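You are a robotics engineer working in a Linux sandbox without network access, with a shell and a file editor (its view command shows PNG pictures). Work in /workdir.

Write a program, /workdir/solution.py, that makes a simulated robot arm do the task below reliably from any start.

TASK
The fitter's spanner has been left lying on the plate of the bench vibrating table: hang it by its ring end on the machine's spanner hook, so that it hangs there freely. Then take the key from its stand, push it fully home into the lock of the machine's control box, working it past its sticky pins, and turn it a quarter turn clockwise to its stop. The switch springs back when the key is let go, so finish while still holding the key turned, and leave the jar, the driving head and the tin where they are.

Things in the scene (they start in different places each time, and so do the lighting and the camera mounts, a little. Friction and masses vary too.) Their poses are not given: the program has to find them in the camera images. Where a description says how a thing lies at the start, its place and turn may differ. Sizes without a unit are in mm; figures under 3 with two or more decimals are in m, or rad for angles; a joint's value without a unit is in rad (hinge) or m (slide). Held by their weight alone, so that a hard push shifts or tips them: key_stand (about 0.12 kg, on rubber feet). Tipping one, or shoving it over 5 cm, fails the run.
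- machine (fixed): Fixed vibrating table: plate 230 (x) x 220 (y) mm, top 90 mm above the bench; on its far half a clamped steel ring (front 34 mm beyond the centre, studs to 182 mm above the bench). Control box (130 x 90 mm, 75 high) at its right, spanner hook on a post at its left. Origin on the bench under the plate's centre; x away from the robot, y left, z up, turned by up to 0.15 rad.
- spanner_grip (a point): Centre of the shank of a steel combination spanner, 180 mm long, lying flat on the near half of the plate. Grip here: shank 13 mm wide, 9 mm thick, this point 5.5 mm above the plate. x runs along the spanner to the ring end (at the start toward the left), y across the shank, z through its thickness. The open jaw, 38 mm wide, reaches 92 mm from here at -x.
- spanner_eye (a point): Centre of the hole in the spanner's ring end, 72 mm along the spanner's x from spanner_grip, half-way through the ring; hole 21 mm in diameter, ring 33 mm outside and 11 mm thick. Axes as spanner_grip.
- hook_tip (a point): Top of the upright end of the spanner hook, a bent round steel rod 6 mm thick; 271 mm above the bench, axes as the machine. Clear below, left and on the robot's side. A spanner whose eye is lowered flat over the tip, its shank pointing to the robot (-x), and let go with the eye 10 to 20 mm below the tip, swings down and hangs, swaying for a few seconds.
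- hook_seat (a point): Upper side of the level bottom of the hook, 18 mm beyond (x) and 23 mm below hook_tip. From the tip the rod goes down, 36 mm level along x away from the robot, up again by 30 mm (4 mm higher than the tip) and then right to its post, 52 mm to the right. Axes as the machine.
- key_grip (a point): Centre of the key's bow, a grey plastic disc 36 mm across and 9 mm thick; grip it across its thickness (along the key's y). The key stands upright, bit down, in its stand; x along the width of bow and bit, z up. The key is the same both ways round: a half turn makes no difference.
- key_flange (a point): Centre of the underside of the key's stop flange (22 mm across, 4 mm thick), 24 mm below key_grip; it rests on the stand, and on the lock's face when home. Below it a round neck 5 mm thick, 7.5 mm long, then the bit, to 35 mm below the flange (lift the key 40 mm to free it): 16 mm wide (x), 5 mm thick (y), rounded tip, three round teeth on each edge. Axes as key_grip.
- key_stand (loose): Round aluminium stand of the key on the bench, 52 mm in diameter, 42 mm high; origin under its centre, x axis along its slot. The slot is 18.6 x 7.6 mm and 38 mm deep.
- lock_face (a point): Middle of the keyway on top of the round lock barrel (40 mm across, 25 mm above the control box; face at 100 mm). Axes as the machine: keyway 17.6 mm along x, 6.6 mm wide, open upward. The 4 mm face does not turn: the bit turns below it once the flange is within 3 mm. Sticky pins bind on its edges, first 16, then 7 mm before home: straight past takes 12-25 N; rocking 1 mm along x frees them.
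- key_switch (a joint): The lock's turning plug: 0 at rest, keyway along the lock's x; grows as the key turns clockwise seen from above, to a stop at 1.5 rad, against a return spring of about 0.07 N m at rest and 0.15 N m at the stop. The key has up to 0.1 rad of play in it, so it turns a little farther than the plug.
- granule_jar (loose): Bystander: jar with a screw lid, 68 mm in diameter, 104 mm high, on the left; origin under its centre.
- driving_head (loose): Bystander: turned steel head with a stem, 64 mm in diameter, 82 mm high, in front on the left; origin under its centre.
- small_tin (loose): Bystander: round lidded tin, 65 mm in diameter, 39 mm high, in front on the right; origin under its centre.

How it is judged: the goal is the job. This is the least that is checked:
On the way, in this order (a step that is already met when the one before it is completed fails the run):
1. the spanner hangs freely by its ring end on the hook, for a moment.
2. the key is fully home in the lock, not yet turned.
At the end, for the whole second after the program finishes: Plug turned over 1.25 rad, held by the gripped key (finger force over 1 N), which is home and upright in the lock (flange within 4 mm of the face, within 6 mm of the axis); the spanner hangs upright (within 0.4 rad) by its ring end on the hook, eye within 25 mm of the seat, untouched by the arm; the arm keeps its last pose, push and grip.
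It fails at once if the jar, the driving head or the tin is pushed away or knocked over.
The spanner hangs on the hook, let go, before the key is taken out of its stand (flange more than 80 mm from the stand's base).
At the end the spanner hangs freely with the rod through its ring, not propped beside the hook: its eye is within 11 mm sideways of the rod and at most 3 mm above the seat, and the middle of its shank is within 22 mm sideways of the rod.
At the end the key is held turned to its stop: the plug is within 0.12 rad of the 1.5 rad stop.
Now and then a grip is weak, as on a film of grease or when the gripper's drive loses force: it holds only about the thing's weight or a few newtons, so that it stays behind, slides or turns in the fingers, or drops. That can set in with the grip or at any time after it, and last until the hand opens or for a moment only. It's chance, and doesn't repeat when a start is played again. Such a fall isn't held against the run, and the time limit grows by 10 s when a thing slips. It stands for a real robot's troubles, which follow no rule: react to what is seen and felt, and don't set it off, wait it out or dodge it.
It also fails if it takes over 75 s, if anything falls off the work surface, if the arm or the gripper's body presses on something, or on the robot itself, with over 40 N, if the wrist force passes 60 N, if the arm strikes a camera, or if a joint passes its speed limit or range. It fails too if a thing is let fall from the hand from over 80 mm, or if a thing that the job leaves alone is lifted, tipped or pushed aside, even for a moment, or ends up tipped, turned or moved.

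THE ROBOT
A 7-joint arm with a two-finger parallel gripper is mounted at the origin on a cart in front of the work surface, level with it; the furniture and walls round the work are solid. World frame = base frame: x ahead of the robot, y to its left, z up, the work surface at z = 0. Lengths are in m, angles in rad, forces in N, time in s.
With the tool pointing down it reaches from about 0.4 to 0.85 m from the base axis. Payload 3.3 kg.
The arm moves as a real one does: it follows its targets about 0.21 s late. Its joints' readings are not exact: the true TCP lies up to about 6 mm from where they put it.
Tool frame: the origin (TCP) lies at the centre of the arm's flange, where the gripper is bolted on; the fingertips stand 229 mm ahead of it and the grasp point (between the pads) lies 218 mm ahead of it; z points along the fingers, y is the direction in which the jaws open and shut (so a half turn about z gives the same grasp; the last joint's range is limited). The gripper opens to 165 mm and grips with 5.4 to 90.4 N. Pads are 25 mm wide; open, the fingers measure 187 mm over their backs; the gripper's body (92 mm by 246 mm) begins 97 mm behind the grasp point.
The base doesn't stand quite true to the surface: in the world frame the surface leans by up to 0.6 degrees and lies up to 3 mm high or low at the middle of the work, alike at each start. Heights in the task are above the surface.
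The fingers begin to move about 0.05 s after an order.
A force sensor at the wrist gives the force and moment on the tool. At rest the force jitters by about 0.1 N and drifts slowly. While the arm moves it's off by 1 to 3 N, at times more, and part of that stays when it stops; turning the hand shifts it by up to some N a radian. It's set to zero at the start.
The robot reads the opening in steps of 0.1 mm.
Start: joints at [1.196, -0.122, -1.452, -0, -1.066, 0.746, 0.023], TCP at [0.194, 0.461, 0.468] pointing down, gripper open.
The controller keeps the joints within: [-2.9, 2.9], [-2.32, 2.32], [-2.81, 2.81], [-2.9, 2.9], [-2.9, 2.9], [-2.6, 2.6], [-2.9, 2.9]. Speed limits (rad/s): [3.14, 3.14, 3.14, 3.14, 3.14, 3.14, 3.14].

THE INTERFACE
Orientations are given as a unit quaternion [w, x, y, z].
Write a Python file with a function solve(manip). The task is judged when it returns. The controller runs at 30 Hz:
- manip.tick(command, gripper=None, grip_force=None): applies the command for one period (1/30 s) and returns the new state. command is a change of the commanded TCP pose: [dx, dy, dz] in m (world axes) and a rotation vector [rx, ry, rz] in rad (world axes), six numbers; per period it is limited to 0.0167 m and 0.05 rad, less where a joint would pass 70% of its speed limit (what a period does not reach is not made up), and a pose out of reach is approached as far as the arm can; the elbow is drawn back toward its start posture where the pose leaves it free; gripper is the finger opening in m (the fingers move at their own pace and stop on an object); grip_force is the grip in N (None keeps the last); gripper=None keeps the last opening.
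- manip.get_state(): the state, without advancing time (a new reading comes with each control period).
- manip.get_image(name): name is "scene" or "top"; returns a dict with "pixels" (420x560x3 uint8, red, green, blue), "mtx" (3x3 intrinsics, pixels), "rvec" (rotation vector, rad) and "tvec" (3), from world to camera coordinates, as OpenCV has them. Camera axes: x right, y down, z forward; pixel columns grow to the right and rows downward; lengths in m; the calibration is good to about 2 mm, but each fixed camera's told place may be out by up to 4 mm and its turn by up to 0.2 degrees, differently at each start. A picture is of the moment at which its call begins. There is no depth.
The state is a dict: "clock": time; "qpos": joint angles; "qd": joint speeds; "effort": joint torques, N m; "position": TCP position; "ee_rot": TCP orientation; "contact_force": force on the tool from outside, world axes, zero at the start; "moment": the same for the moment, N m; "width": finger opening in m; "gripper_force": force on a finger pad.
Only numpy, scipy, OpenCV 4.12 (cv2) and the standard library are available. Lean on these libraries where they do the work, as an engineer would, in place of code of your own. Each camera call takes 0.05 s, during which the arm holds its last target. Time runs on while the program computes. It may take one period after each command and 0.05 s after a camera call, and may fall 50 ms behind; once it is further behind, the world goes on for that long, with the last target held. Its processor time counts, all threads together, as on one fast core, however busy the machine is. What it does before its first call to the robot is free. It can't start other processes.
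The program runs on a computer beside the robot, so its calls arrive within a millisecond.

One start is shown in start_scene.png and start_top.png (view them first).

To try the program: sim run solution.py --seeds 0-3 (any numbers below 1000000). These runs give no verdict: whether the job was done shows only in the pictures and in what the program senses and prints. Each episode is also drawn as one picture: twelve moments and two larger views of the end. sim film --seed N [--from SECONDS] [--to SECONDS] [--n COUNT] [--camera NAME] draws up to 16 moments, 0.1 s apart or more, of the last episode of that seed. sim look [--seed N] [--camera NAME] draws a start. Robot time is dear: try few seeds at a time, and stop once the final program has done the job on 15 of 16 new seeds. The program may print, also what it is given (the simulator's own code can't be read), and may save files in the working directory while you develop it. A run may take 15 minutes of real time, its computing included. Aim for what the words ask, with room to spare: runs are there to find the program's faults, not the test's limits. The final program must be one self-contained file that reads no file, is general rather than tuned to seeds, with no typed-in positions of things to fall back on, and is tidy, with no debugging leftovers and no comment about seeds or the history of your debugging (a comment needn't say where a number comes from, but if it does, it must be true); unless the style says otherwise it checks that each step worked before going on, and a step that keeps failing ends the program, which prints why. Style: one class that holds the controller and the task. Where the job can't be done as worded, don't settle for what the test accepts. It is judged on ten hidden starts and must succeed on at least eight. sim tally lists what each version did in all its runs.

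View /workdir/start_scene.png

View /workdir/start_top.png

```bash
cd /workdir; ls -la; sim --help; sim run --help; sim look --help; sim film --help; python3 -c "import numpy, scipy, cv2; print(numpy.__version__, scipy.__version__, cv2.__version__)"; nproc; pip list 2>/dev/null
```

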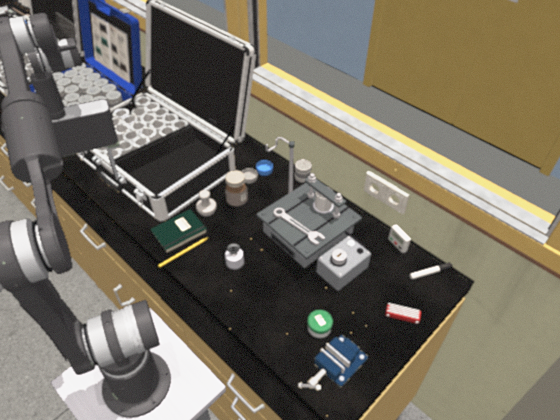

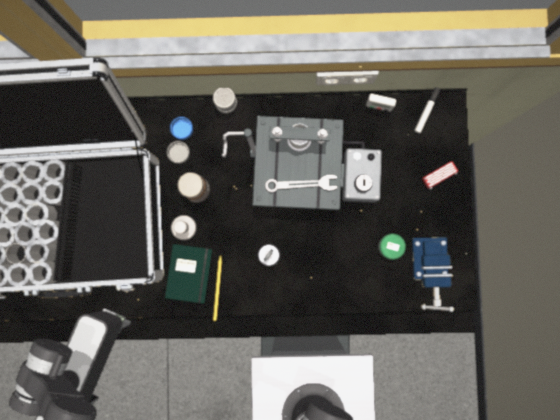

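```text
total 816
drwxr-xr-x  3 agent agent   4096 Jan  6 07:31 .
drwxr-xr-x 23 root  root    4096 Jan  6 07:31 ..
drwxr-xr-x  2 agent agent   4096 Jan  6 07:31 pics
-rw-r--r--  1 agent agent 442950 Jan  1  1970 start_scene.png
-rw-r--r--  1 agent agent 374543 Jan  1  1970 start_top.png
usage: sim [-h] {run,look,film,tally} ...

positional arguments:
  {run,look,film,tally}

options:
  -h, --help            show this help message and exit
usage: sim run [-h] [--seeds SEEDS] [--film] program

positional arguments:
  program

options:
  -h, --help     show this help message and exit
  --seeds SEEDS
  --film
usage: sim look [-h] [--seed SEED] [--camera CAMERA]

options:
  -h, --help       show this help message and exit
  --seed SEED
  --camera CAMERA
usage: sim film [-h] [--seed SEED] [--from START] [--to STOP] [--n N]
                [--camera CAMERA]

options:
  -h, --help       show this help message and exit
  --seed SEED
  --from START
  --to STOP
  --n N
  --camera CAMERA
2.3.5 1.16.1 4.12.0
4
```

```bash
cd /workdir; mkdir -p data dev; cat > dev/grab.py <<'E'
import numpy as np, pickle, os, glob
def solve(manip):
    s=manip.get_state()
    d={'state':s,'top':[manip.get_image('top') for _ in range(4)],'scene':[manip.get_image('scene') for _ in range(4)]}
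    n=len(glob.glob('/workdir/data/start_*.pkl'))
    print(n, os.getcwd(), s)
    for c in ('top','scene'): print({k:np.round(v,4).tolist() for k,v in d[c][0].items() if k!='pixels'})
    pickle.dump(d,open('/workdir/data/start_%d_%d.pkl'%(n,os.getpid()),'wb'))
E
time sim run dev/grab.py --seeds 0-1; ls data pics; sim tally
```

```text
seed 0: ran (1.7 s)
  peaks (forces smoothed over 0.04 s; joint_speed as a share of its limit): {'wrist_N': 0.08, 'joint_speed': 0.0}
  printed:
    1 /workdir {'clock': 0.0, 'qpos': array([ 1.19444846, -0.12011785, -1.45448079,  0.00180535, -1.06710409,
            0.74385424,  0.02397167]), 'qd': array([-9.44363392e-04,  3.80718832e-04, -7.00587724e-04,  7.60240938e-05,
           -4.77454815e-04,  1.74742816e-03,  1.26437581e-04]), 'effort': array([ 1.07172398e-01, -2.25335704e+01,  2.65806926e+01, -1.15567461e+00,
            2.49392479e+00,  8.96817129e-02,  9.73405981e-03]), 'position': array([0.19413533, 0.46094593, 0.46506887]), 'ee_rot': array([-2.03084866e-03, -5.52574552e-01,  8.33460929e-01, -3.47428926e-04]), 'contact_force': array([0., 0., 0.]), 'moment': array([-0.00152335, -0.00098536, -0.00229136]), 'gripper_force': 0.0, 'width': 0.16524}
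    {'mtx': [[563.3554, 0.0, 284.2584], [0.0, 563.3554, 208.6727], [0.0, 0.0, 1.0]], 'rvec': [2.1807, -2.1713, 0.1078], 'tvec': [0.0715, 0.5577, 1.4327]}
    {'mtx': [[489.1723, 0.0, 279.0831], [0.0, 489.1723, 210.7941], [0.0, 0.0, 1.0]], 'rvec': [2.2362, -0.9235, 0.3419], 'tvec': [-0.3342, 0.4072, 1.1918]}
seed 1: ran (1.7 s)
  peaks (forces smoothed over 0.04 s; joint_speed as a share of its limit): {'wrist_N': 0.08, 'joint_speed': 0.0}
  printed:
    0 /workdir {'clock': 0.0, 'qpos': array([ 1.19445069, -0.12011581, -1.4544839 ,  0.00180313, -1.06710345,
            0.74386015,  0.02396726]), 'qd': array([-0.00084238,  0.00063973,  0.00063004,  0.00067938, -0.00038991,
            0.00121803,  0.00032625]), 'effort': array([ 1.08574733e-01, -2.25231357e+01,  2.65857089e+01, -1.14325326e+00,
            2.50321989e+00,  9.36893702e-02,  9.57068041e-03]), 'position': array([0.19413459, 0.46094552, 0.46506625]), 'ee_rot': array([-2.03450763e-03, -5.52577096e-01,  8.33459231e-01, -3.51295323e-04]), 'contact_force': array([0., 0., 0.]), 'moment': array([ 0.00226113, -0.00517337,  0.00153059]), 'gripper_force': 0.0, 'width': 0.16524}
    {'mtx': [[563.3554, 0.0, 284.2584], [0.0, 563.3554, 208.6727], [0.0, 0.0, 1.0]], 'rvec': [2.1706, -2.2123, 0.0875], 'tvec': [0.063, 0.5227, 1.4434]}
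    {'mtx': [[489.1723, 0.0, 279.0831], [0.0, 489.1723, 210.7941], [0.0, 0.0, 1.0]], 'rvec': [2.2399, -0.9021, 0.3635], 'tvec': [-0.3506, 0.4299, 1.1731]}
2 run
data:
start_0_869.pkl
start_1_868.pkl

pics:
version 1, dev/grab.py: 2 runs, on seeds 0-1; peak wrist force 0 N, highest fall 0 mm, largest shift of a thing to be left alone 0 mm
The program as it stands hasn't run.

real	0m8.787s
user	0m0.027s
sys	0m0.011s
```

```bash
cd /workdir; sim look --seed 2; sim look --seed 3 --camera top; sim look --seed 3 --camera foo; ls pics; cat > dev/v.py <<'E'
import pickle,glob,cv2,numpy as np
for i,f in enumerate(sorted(glob.glob('data/start_*.pkl'))):
    d=pickle.load(open(f,'rb'))
    for c in('top','scene'):
        a=np.array([x['pixels'] for x in d[c]]).astype(float)
        R=cv2.Rodrigues(np.array(d[c][0]['rvec']))[0]; print(c,a.std(0).mean(), -R.T@d[c][0]['tvec'])
        m=a.mean(0)
        crop=m[90:290,190:430] if c=='top' else m[120:320,180:420]
        cv2.imwrite(f'pics/c{i}{c}.png',cv2.resize(crop.astype(np.uint8),None,fx=5,fy=5,interpolation=cv2.INTER_CUBIC)[...,::-1])
E
python3 dev/v.py
```

View /workdir/pics/c0top.png

View /workdir/pics/c0scene.png

```text
picture: /workdir/pics/look_1.png
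picture: /workdir/pics/look_2.png
look_1.png
look_2.png
top 1.677426180693162 [0.42328192 0.06993637 1.47530572]
scene 2.2278205263372373 [-0.09339898 -0.59698047  1.14832596]
top 1.5828149071350532 [0.42102    0.0813925  1.47814975]
scene 1.9605802677626656 [-0.10868546 -0.614798    1.14374232]
refused: cameras: scene, top
```

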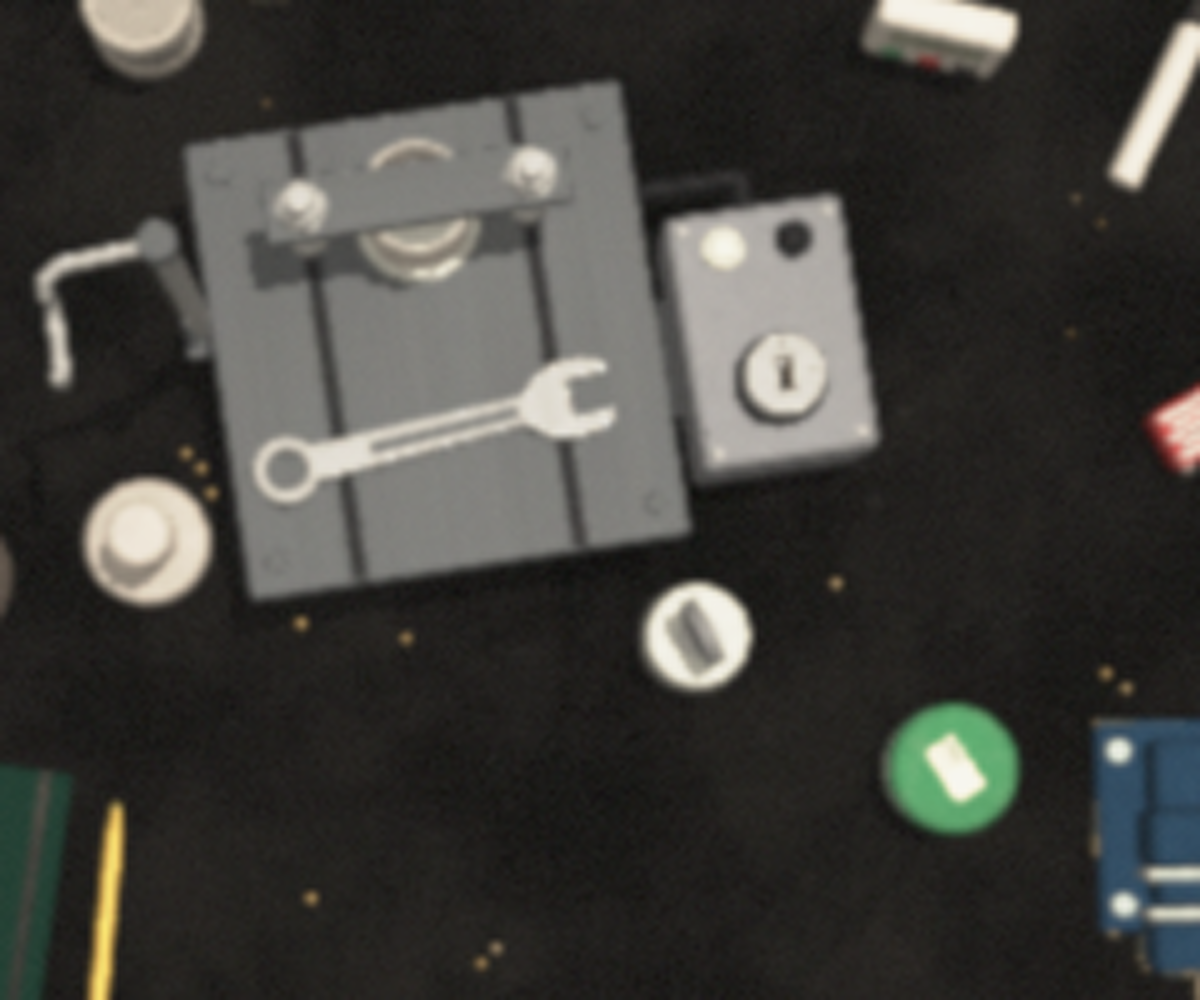

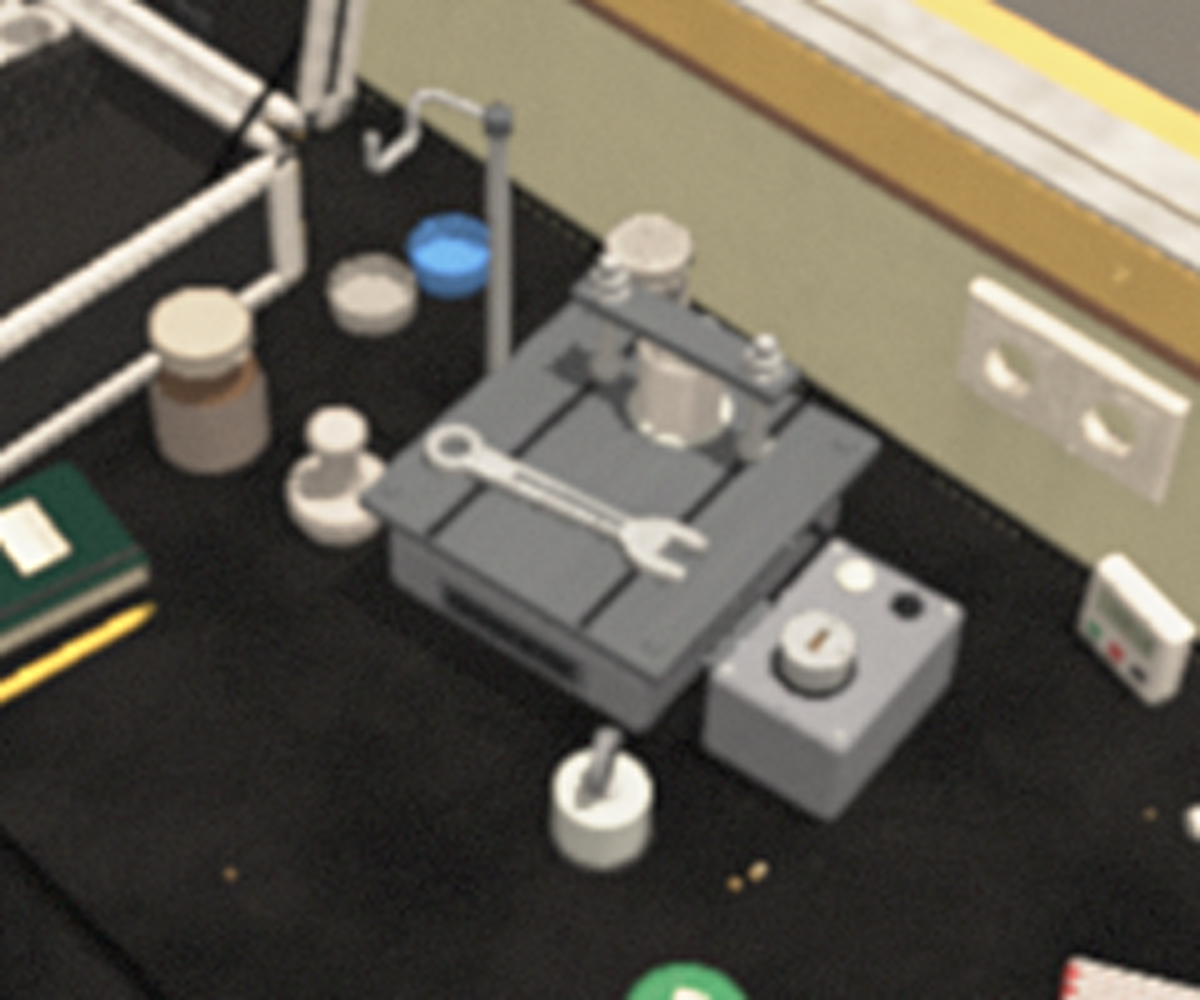

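```bash
cd /workdir; sed -i 's/^    print.*$//; s/^    for c in.*$//' dev/grab.py; sim run dev/grab.py --seeds 2-13 | grep -c ran; cat > dev/v.py <<'E'
import pickle,glob,cv2,numpy as np
fs=sorted(glob.glob('data/start_*.pkl'))
for c in('top','scene'):
    T=[]
    for i,f in enumerate(fs[:12]):
        d=pickle.load(open(f,'rb'))
        a=np.array([x['pixels'] for x in d[c]]).astype(float)
        m=a.mean(0)
        crop=m[80:320,160:440] if c=='top' else m[110:350,160:440]
        T.append(cv2.resize(crop.astype(np.uint8),None,fx=1.75,fy=1.75,interpolation=cv2.INTER_CUBIC)[...,::-1])
    cv2.imwrite(f'pics/all{c}.png',np.vstack([np.hstack(T[i:i+4]) for i in (0,4,8)]))
E
python3 dev/v.py; ls data
```

View /workdir/pics/alltop.png

View /workdir/pics/allscene.png

View /workdir/pics/look_1.png

```text
12
start_0_869.pkl
start_10_1028.pkl
start_11_1031.pkl
start_12_1039.pkl
start_13_1042.pkl
start_1_868.pkl
start_2_966.pkl
start_3_963.pkl
start_4_967.pkl
start_5_968.pkl
start_6_996.pkl
start_7_999.pkl
start_8_1015.pkl
start_9_1012.pkl
```

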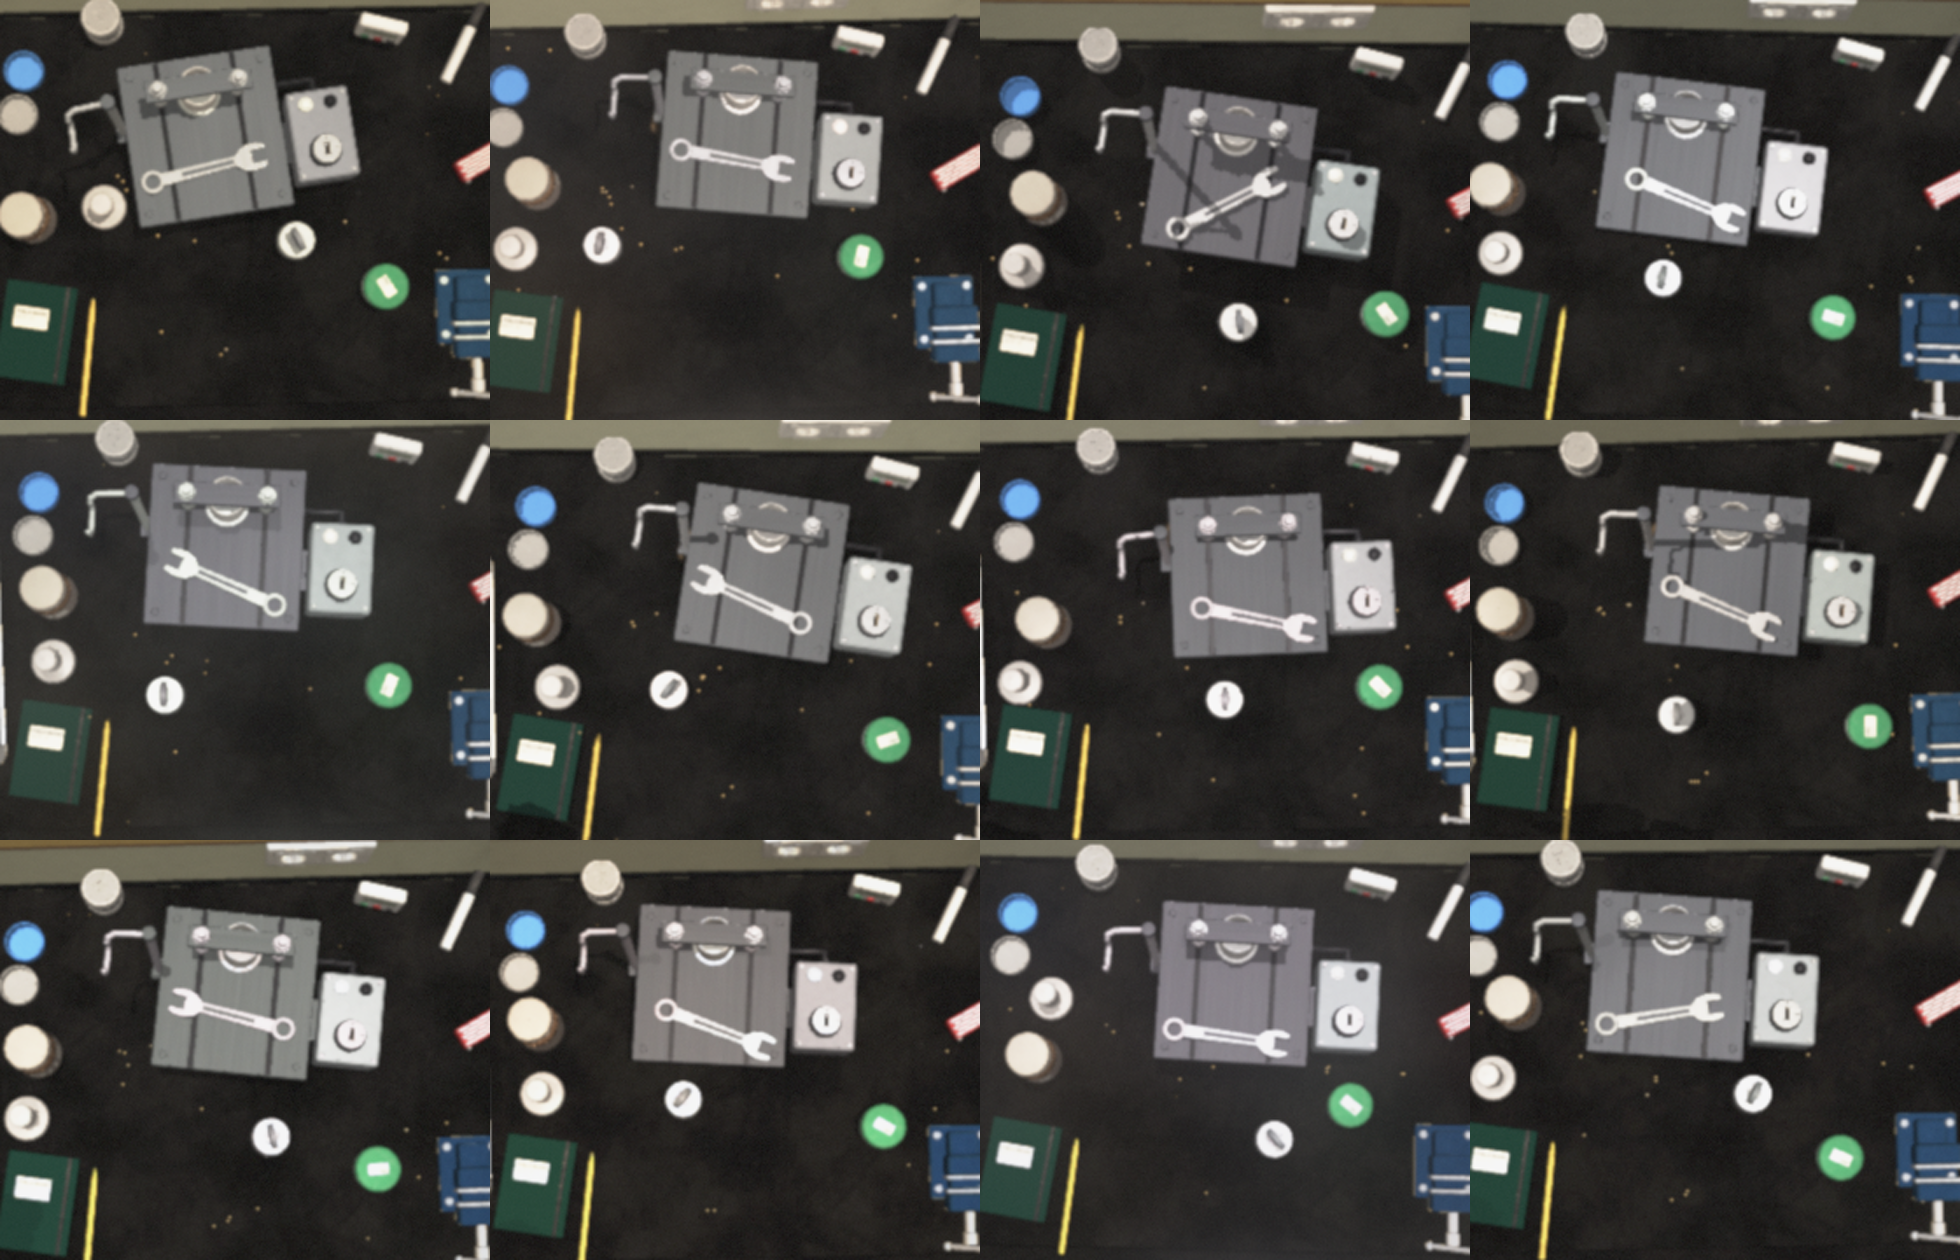

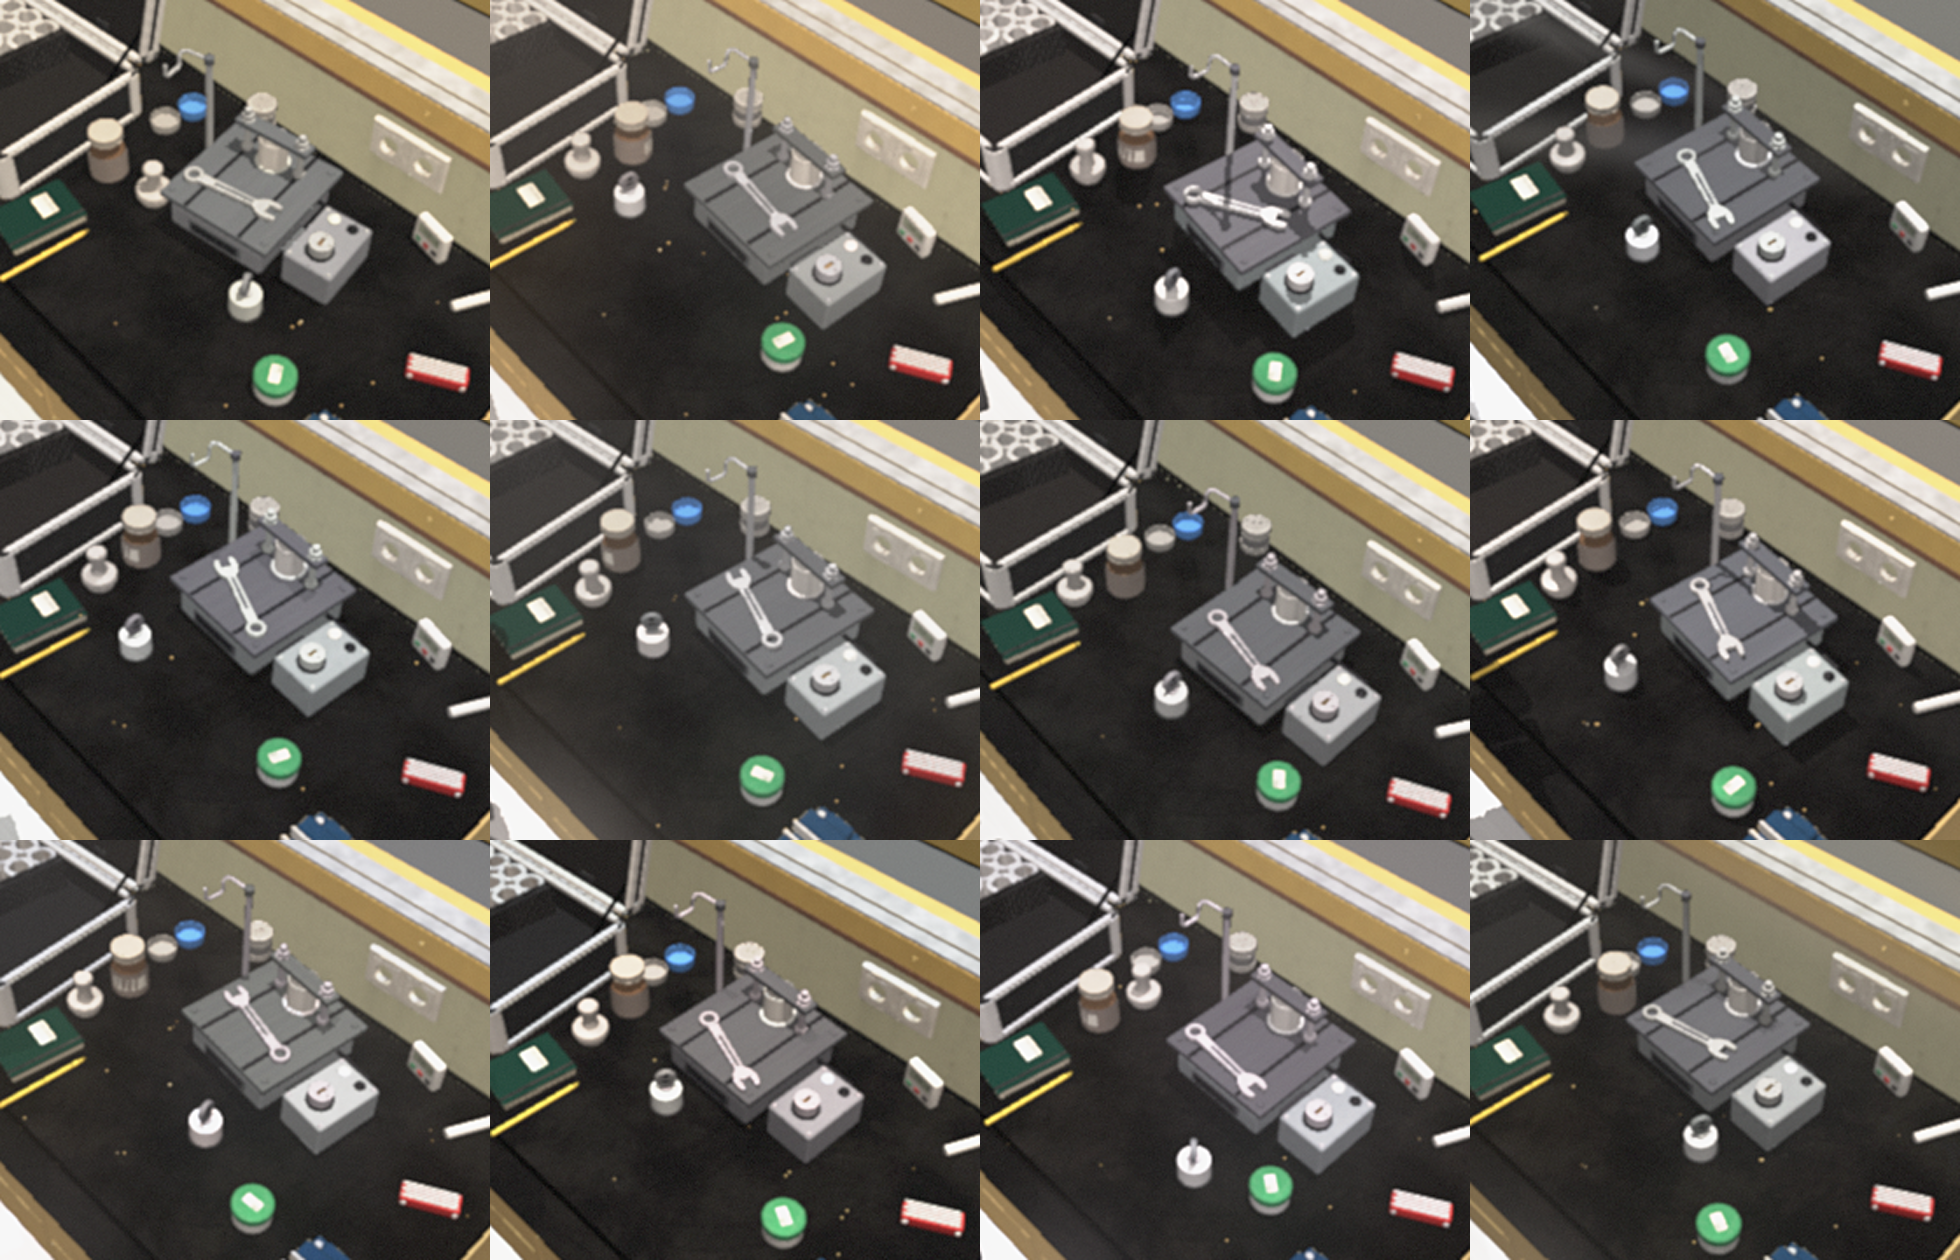

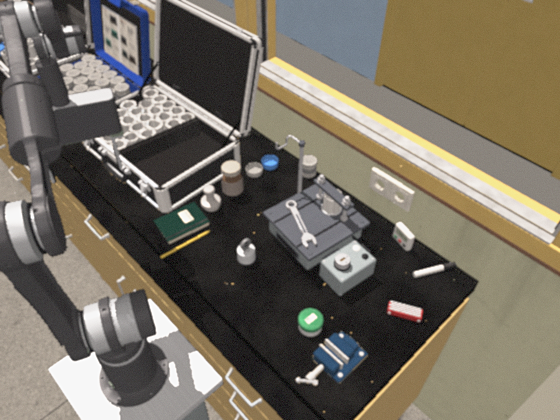

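```bash
cd /workdir; cat > dev/geo.py <<'E'
import pickle,glob,cv2,numpy as np
from scipy import ndimage as ni, optimize as op
def load():
    return [pickle.load(open(f,'rb')) for f in sorted(glob.glob('data/start_*.pkl'))]
class V:
    def __init__(s,L):
        s.rgb=np.mean([x['pixels'] for x in L],0).astype(np.float32); s.g=s.rgb.mean(2)
        s.K=np.array(L[0]['mtx']); s.R=cv2.Rodrigues(np.array(L[0]['rvec'],float))[0]; s.t=np.array(L[0]['tvec'],float).ravel(); s.c=-s.R.T@s.t
    def proj(s,P):
        q=(P@s.R.T+s.t)@s.K.T; return q[...,:2]/q[...,2:]
    def samp(s,P,img=None):
        u=s.proj(P); return ni.map_coordinates(s.g if img is None else img,[u[...,1],u[...,0]],order=3,mode='nearest')
    def rect(s,pose,z,xr,yr,res):
        X,Y=np.meshgrid(np.arange(xr[1],xr[0],-res),np.arange(yr[1],yr[0],-res),indexing='ij')
        u=s.proj(place(pose,np.stack([X,Y,X*0+z],-1))).astype(np.float32)
        return cv2.remap(s.rgb,u[...,0],u[...,1],cv2.INTER_CUBIC)
def place(p,P):
    c,s=np.cos(p[2]),np.sin(p[2]); return P@np.array([[c,s,0],[-s,c,0],[0,0,1]])+[p[0],p[1],0]
def plate(v,p0=None):
    t=np.linspace(-.9,.9,30); P=[];N=[]
    for sx in(-1,1):
        P+= [[sx*.115,a*.11,.09] for a in t]; N+=[[sx,0,0]]*30
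        P+= [[a*.115,sx*.11,.09] for a in t]; N+=[[0,sx,0]]*30
    P=np.array(P);N=np.array(N,float)
    g=ni.spline_filter(np.minimum(v.g,130))
    def f(p,d):
        a=v.proj(place(p,P-N*d));b=v.proj(place(p,P+N*d))
        return -np.mean(ni.map_coordinates(g,a.T[::-1],prefilter=False)-ni.map_coordinates(g,b.T[::-1],prefilter=False))
    if p0 is None:
        p0=min(([x,y,a] for x in np.arange(.55,.78,.012) for y in np.arange(-.1,.1,.012) for a in(-.1,0,.1)),key=lambda p:f(p,.012))
    for d in(.006,.002):
        p0=op.minimize(f,p0,args=(d,),method='Nelder-Mead',options=dict(initial_simplex=np.vstack([p0,p0+np.diag([.003,.003,.02])]),xatol=2e-5,fatol=1e-3)).x
    return p0
if __name__=='__main__':
    D=load(); out={z:[] for z in(.09,.1,.275,.075,.245)}; res=[]
    for d in D:
        v=V(d['top']); p=plate(v); w=V(d['scene']); q=plate(w,p); print(np.round(p,4),np.round((q-p)*1000,1)); res.append((p,q))
        for z in out: out[z].append(v.rect(p,z,(-.15,.15),(-.25,.25),.0005))
    pickle.dump(res,open('data/plates.pk','wb'))
    ims=[]
    for z in(.1,.275):
        m=np.clip(np.mean(out[z],0),0,255).astype(np.uint8)[...,::-1].copy()
        m=cv2.resize(m,None,fx=1.5,fy=1.5)
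        for k in range(0,1500,150): m[::6,k]=(0,0,255)
        for k in range(0,900,150): m[k,::6]=(0,0,255)
        ims.append(m)
    cv2.imwrite('pics/mean.png',np.vstack(ims))
E
python3 dev/geo.py
```

View /workdir/pics/mean.png

```text
[0.647  0.07   0.1332] [ 4.  -4.6  1.2]
[ 0.6677 -0.007  -0.1088] [2.8 1.2 4.3]
[ 0.6287  0.0196 -0.1422] [-0.5 -0.9  3.8]
[ 0.6396  0.0671 -0.0987] [-0.1 -5.9  5.9]
[ 0.6661  0.0558 -0.0733] [-2.5  0.2  3. ]
[ 0.6576 -0.0023 -0.15  ] [-4.1 -0.2  3.2]
[ 0.633  -0.0094  0.0236] [-0.7  2.   4.4]
[ 0.6434  0.0015 -0.1248] [-5.7  3.7  7.5]
[ 0.6619  0.0222 -0.1295] [ 0.8 -0.4  6.3]
[ 0.6602  0.0507 -0.0674] [ 0.7 -0.3  6.9]
[ 0.6524  0.0031 -0.0369] [1.3 3.3 2.2]
[ 0.6564  0.0606 -0.0813] [-5.3 -2.1 -4.2]
[6.695e-01 2.000e-04 7.830e-02] [-6.1  3.2  1.3]
[0.6414 0.0681 0.084 ] [4.7 0.5 7.3]
```

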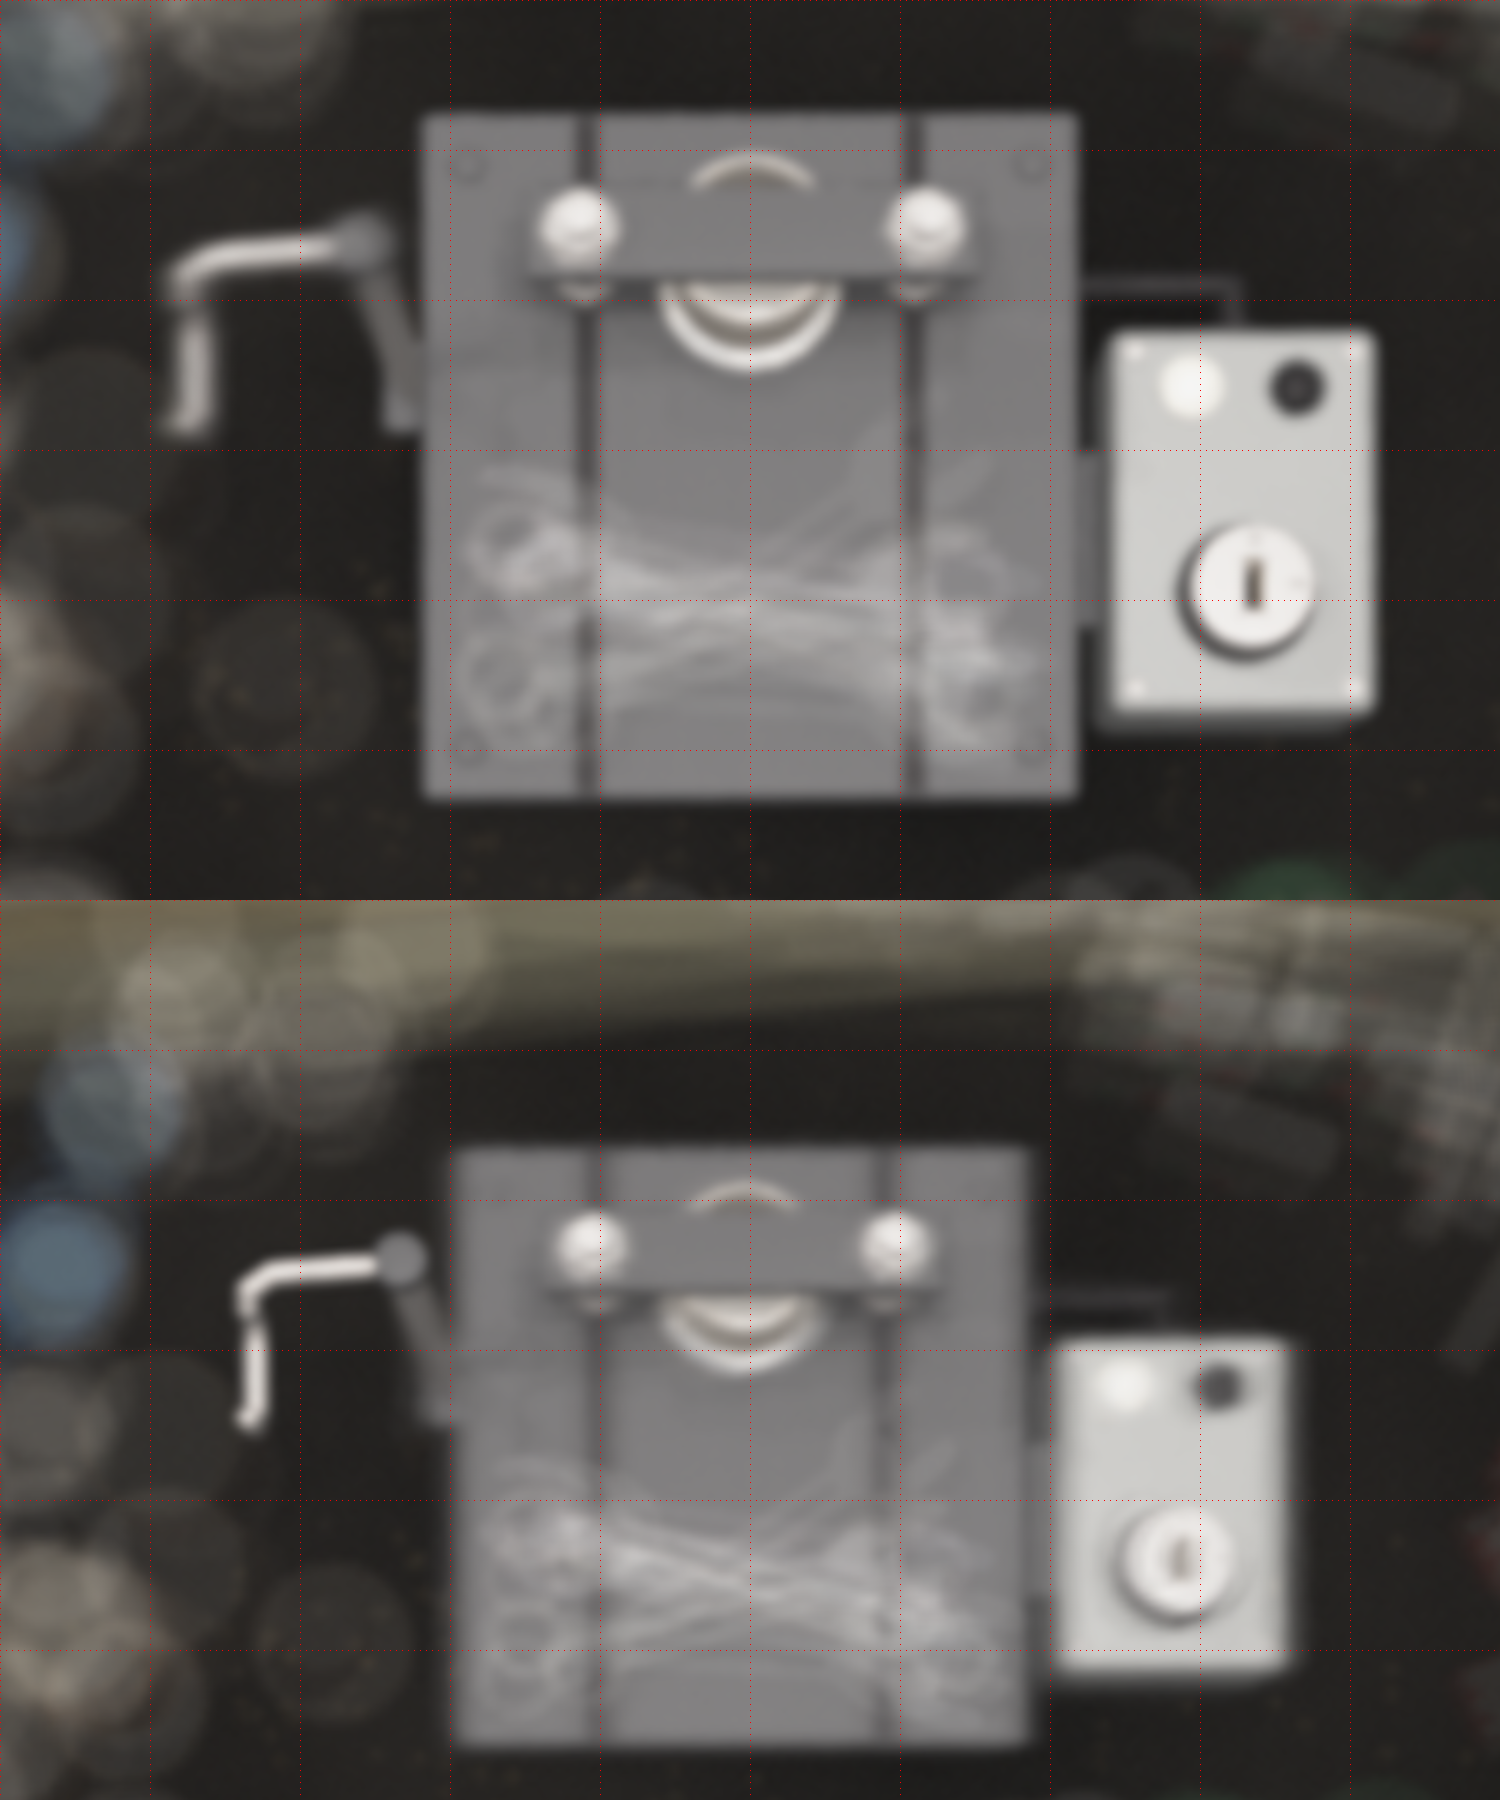

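```bash
cd /workdir; cat > dev/exp1.py <<'E'
import sys; sys.path.insert(0,'/workdir/dev')
import numpy as np, pickle
from geo import *
from scipy.spatial.transform import Rotation as Rot
L=.218
def down(yaw): return Rot.from_euler('z',yaw)*Rot.from_euler('y',np.pi)
def solve(m):
    log=[]; ims=[]
    s=m.get_state(); S={'p':s['position'].copy(),'R':Rot.from_quat(s['ee_rot'],scalar_first=True),'tag':''}
    def step(g,R,**k):
        p=g-R.apply([0,0,L]); s=m.tick(np.r_[p-S['p'],(R*S['R'].inv()).as_rotvec()],**k); S['p']=p;S['R']=R
        Rm=Rot.from_quat(s['ee_rot'],scalar_first=True)
        s=dict(s,cmd=g.copy(),g=s['position']+Rm.apply([0,0,L]),rerr=(Rm*R.inv()).as_rotvec(),tag=S['tag']); log.append(s); return s
    def cur(): return S['p']+S['R'].apply([0,0,L])
    def move(g,R,T,w=.6,**k):
        g0=cur();R0=S['R'];rv=(R*R0.inv()).as_rotvec(); n=int(T*30)
        for i in range(1,n+1):
            a=(1-np.cos(np.pi*i/n))/2; step(g0+a*(g-g0),Rot.from_rotvec(a*rv)*R0,**k)
        return wait(w,**k)
    def wait(T,**k):
        s=None
        for i in range(int(T*30)): s=step(cur(),S['R'],**k)
        return s
    def pic(): ims.append({c:m.get_image(c) for c in('top','scene')})
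    v=V([m.get_image('top') for _ in range(2)]); pic()
    p=plate(v,np.array([.655,.03,0.])) if 0 else plate(v); print(p, m.get_state()['clock'])
    lock=place(p,np.array([-.045,-.168,.1])); R=down(p[2])
    try:
        S['tag']='travel'; move(np.array([.45,.15,.33]),down(p[2]+.4),1.5,0,gripper=.0)
        move(lock+[0,0,.035],R,2.0,1.0); pic()
        S['tag']='z'; f0=log[-1]['contact_force']; g=cur()
        for i in range(200):
            g[2]-=.01/30; s=step(g.copy(),R)
            if s['contact_force'][2]-f0[2]>4: break
        wait(.7); z=log[-1]['g'][2]
        S['tag']='up'; move(np.r_[lock[:2],z+.015],R,.5,0); wait(.8,gripper=.07)
        for yaw in(0,np.pi/2):
            R=down(p[2]+yaw); S['tag']='pre'
            move(np.r_[lock[:2],z+.015],R,2 if yaw else .1,.2); move(np.r_[lock[:2],z-.014],R,.6,.8); pic()
            S['tag']='close'; wait(1.5,gripper=.03,grip_force=5.4)
            ax=R.apply([0,1,0]); S['tag']='sweep'
            c=cur(); f0=[l for l in log if l['tag']=='pre'][-1]['contact_force']; d=np.sign((log[-1]['contact_force']-f0)@ax)
            for i in range(int(((log[-1]['width']-.04)/2+.002)/.004*30)): step(c+ax*d*.004*i/30,R)
            wait(.8); S['tag']='open'; wait(.6,gripper=.07); move(np.r_[lock[:2],z+.015],R,.6,0)
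    finally:
        pickle.dump((log,ims,p),open('/workdir/data/exp1.pk','wb'))
E
sim run dev/exp1.py --seeds 0 --film; cat > dev/plot.py <<'E'
import numpy as np,cv2
def plot(t,series,fn,tags=None,W=1800,H=220):
    out=[]
    for name,Y in series:
        Y=np.array(Y,float).reshape(len(t),-1); im=np.full((H,W,3),255,np.uint8); lo,hi=Y.min(),Y.max()+1e-9
        X=((np.array(t)-t[0])/(t[-1]-t[0])*(W-70)+60)
        for k in np.linspace(lo,hi,5):
            y=int(H-10-(k-lo)/(hi-lo)*(H-25)); cv2.line(im,(60,y),(W,y),(220,220,220)); cv2.putText(im,'%.3g'%k,(0,y),0,.4,(0,0,0))
        for s in range(int(t[0])+1,int(t[-1])+1):
            x=int(np.interp(s,t,X)); cv2.line(im,(x,0),(x,H),(230,230,230)); cv2.putText(im,str(s),(x,H-1),0,.35,(0,0,0))
        for j in range(Y.shape[1]):
            cv2.polylines(im,[np.c_[X,H-10-(Y[:,j]-lo)/(hi-lo)*(H-25)].astype(np.int32)],False,[(0,0,255),(0,160,0),(255,0,0),(0,0,0)][j%4],1,cv2.LINE_AA)
        cv2.putText(im,name,(70,12),0,.5,(0,0,0)); out.append(im)
    cv2.imwrite(fn,np.vstack(out))
E
cat > dev/p1.py <<'E'
import pickle,numpy as np
from plot import plot
log,ims,p=pickle.load(open('data/exp1.pk','rb'))
A=lambda k:np.array([l[k] for l in log]); t=A('clock')
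plot(t,[('g-cmd mm',np.clip((A('g')-A('cmd'))*1e3,-6,6)),('rerr',np.clip(A('rerr'),-.01,.01)),('F',A('contact_force')),('M',A('moment')),('w',np.clip(A('width')*1e3,0,170)),('gf',A('gripper_force'))],'pics/p.png')
last=None
for i,l in enumerate(log):
    if i+1==len(log) or log[i+1]['tag']!=l['tag']: print(l['tag'],round(l['clock'],2),np.round(l['g'],4),np.round(l['cmd'],4),np.round(l['contact_force'],1),l['width'],np.round(l['qpos'],2))
E
python3 dev/p1.py; ls pics
```

View /workdir/pics/p.png

```text
seed 0: ran (23.43 s)
  peaks (forces smoothed over 0.04 s; joint_speed as a share of its limit): {'wrist_N': 12.57, 'joint_speed': 0.38}
  printed:
    [ 0.65755558 -0.00231177 -0.15058399] 0.2
seed 0 drawn, picture: /workdir/pics/film_15_0.png
1 run
travel 4.7 [ 0.5883 -0.1621  0.1376] [ 0.5879 -0.1617  0.135 ] [ 2.  -2.1 -0.1] 0.000432 [-0.25  0.16 -1.4  -0.   -0.91  0.67 -0.1 ]
z 8.33 [ 0.5882 -0.1621  0.1122] [ 0.5879 -0.1617  0.1067] [ 0.7 -1.7 12.2] 0.000432 [-0.25  0.17 -1.44 -0.   -0.9   0.64 -0.1 ]
up 9.63 [ 0.5882 -0.1622  0.1297] [ 0.5879 -0.1617  0.1272] [ 2.2 -2.3 -0.2] 0.06998399999999999 [-0.25  0.16 -1.41 -0.   -0.91  0.66 -0.1 ]
pre 11.33 [ 0.5882 -0.1622  0.1008] [ 0.5879 -0.1617  0.0982] [ 1.9 -2.4 -0.2] 0.06998399999999999 [-0.25  0.17 -1.45 -0.   -0.89  0.62 -0.1 ]
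close 12.93 [ 0.5889 -0.1584  0.1007] [ 0.5879 -0.1617  0.0982] [ 2.4 -0.7 -0.1] 0.034128 [-0.24  0.17 -1.45  0.   -0.89  0.62 -0.1 ]
sweep 13.73 [ 0.5888 -0.1585  0.1007] [ 0.5879 -0.1617  0.0982] [3.9 4.2 0.5] 0.034128 [-0.25  0.17 -1.45  0.   -0.89  0.62 -0.1 ]
open 14.93 [ 0.5884 -0.1632  0.1203] [ 0.5879 -0.1617  0.1272] [ 2.1 -2.5  0. ] 0.06998399999999999 [-0.25  0.17 -1.42 -0.   -0.9   0.65 -0.1 ]
pre 18.53 [ 0.5879 -0.1609  0.1008] [ 0.5879 -0.1617  0.0982] [-0.6  0.   0.2] 0.06998399999999999 [-0.25  0.17 -1.45  0.   -0.89  0.62 -1.67]
close 20.13 [ 0.5875 -0.1608  0.1008] [ 0.5879 -0.1617  0.0982] [-0.9 -0.3  0.7] 0.034128 [-0.25  0.17 -1.45  0.   -0.89  0.63 -1.67]
sweep 20.93 [ 0.5875 -0.1608  0.1008] [ 0.5879 -0.1617  0.0982] [-0.7 -0.4  0.4] 0.034128 [-0.25  0.17 -1.45  0.   -0.89  0.63 -1.67]
open 22.13 [ 0.5882 -0.161   0.1204] [ 0.5879 -0.1617  0.1272] [-0.7 -0.   0.2] 0.06998399999999999 [-0.25  0.17 -1.42  0.   -0.9   0.65 -1.67]
allscene.png
alltop.png
c0scene.png
c0top.png
c1scene.png
c1top.png
film_15_0.png
look_1.png
look_2.png
mean.png
p.png
```

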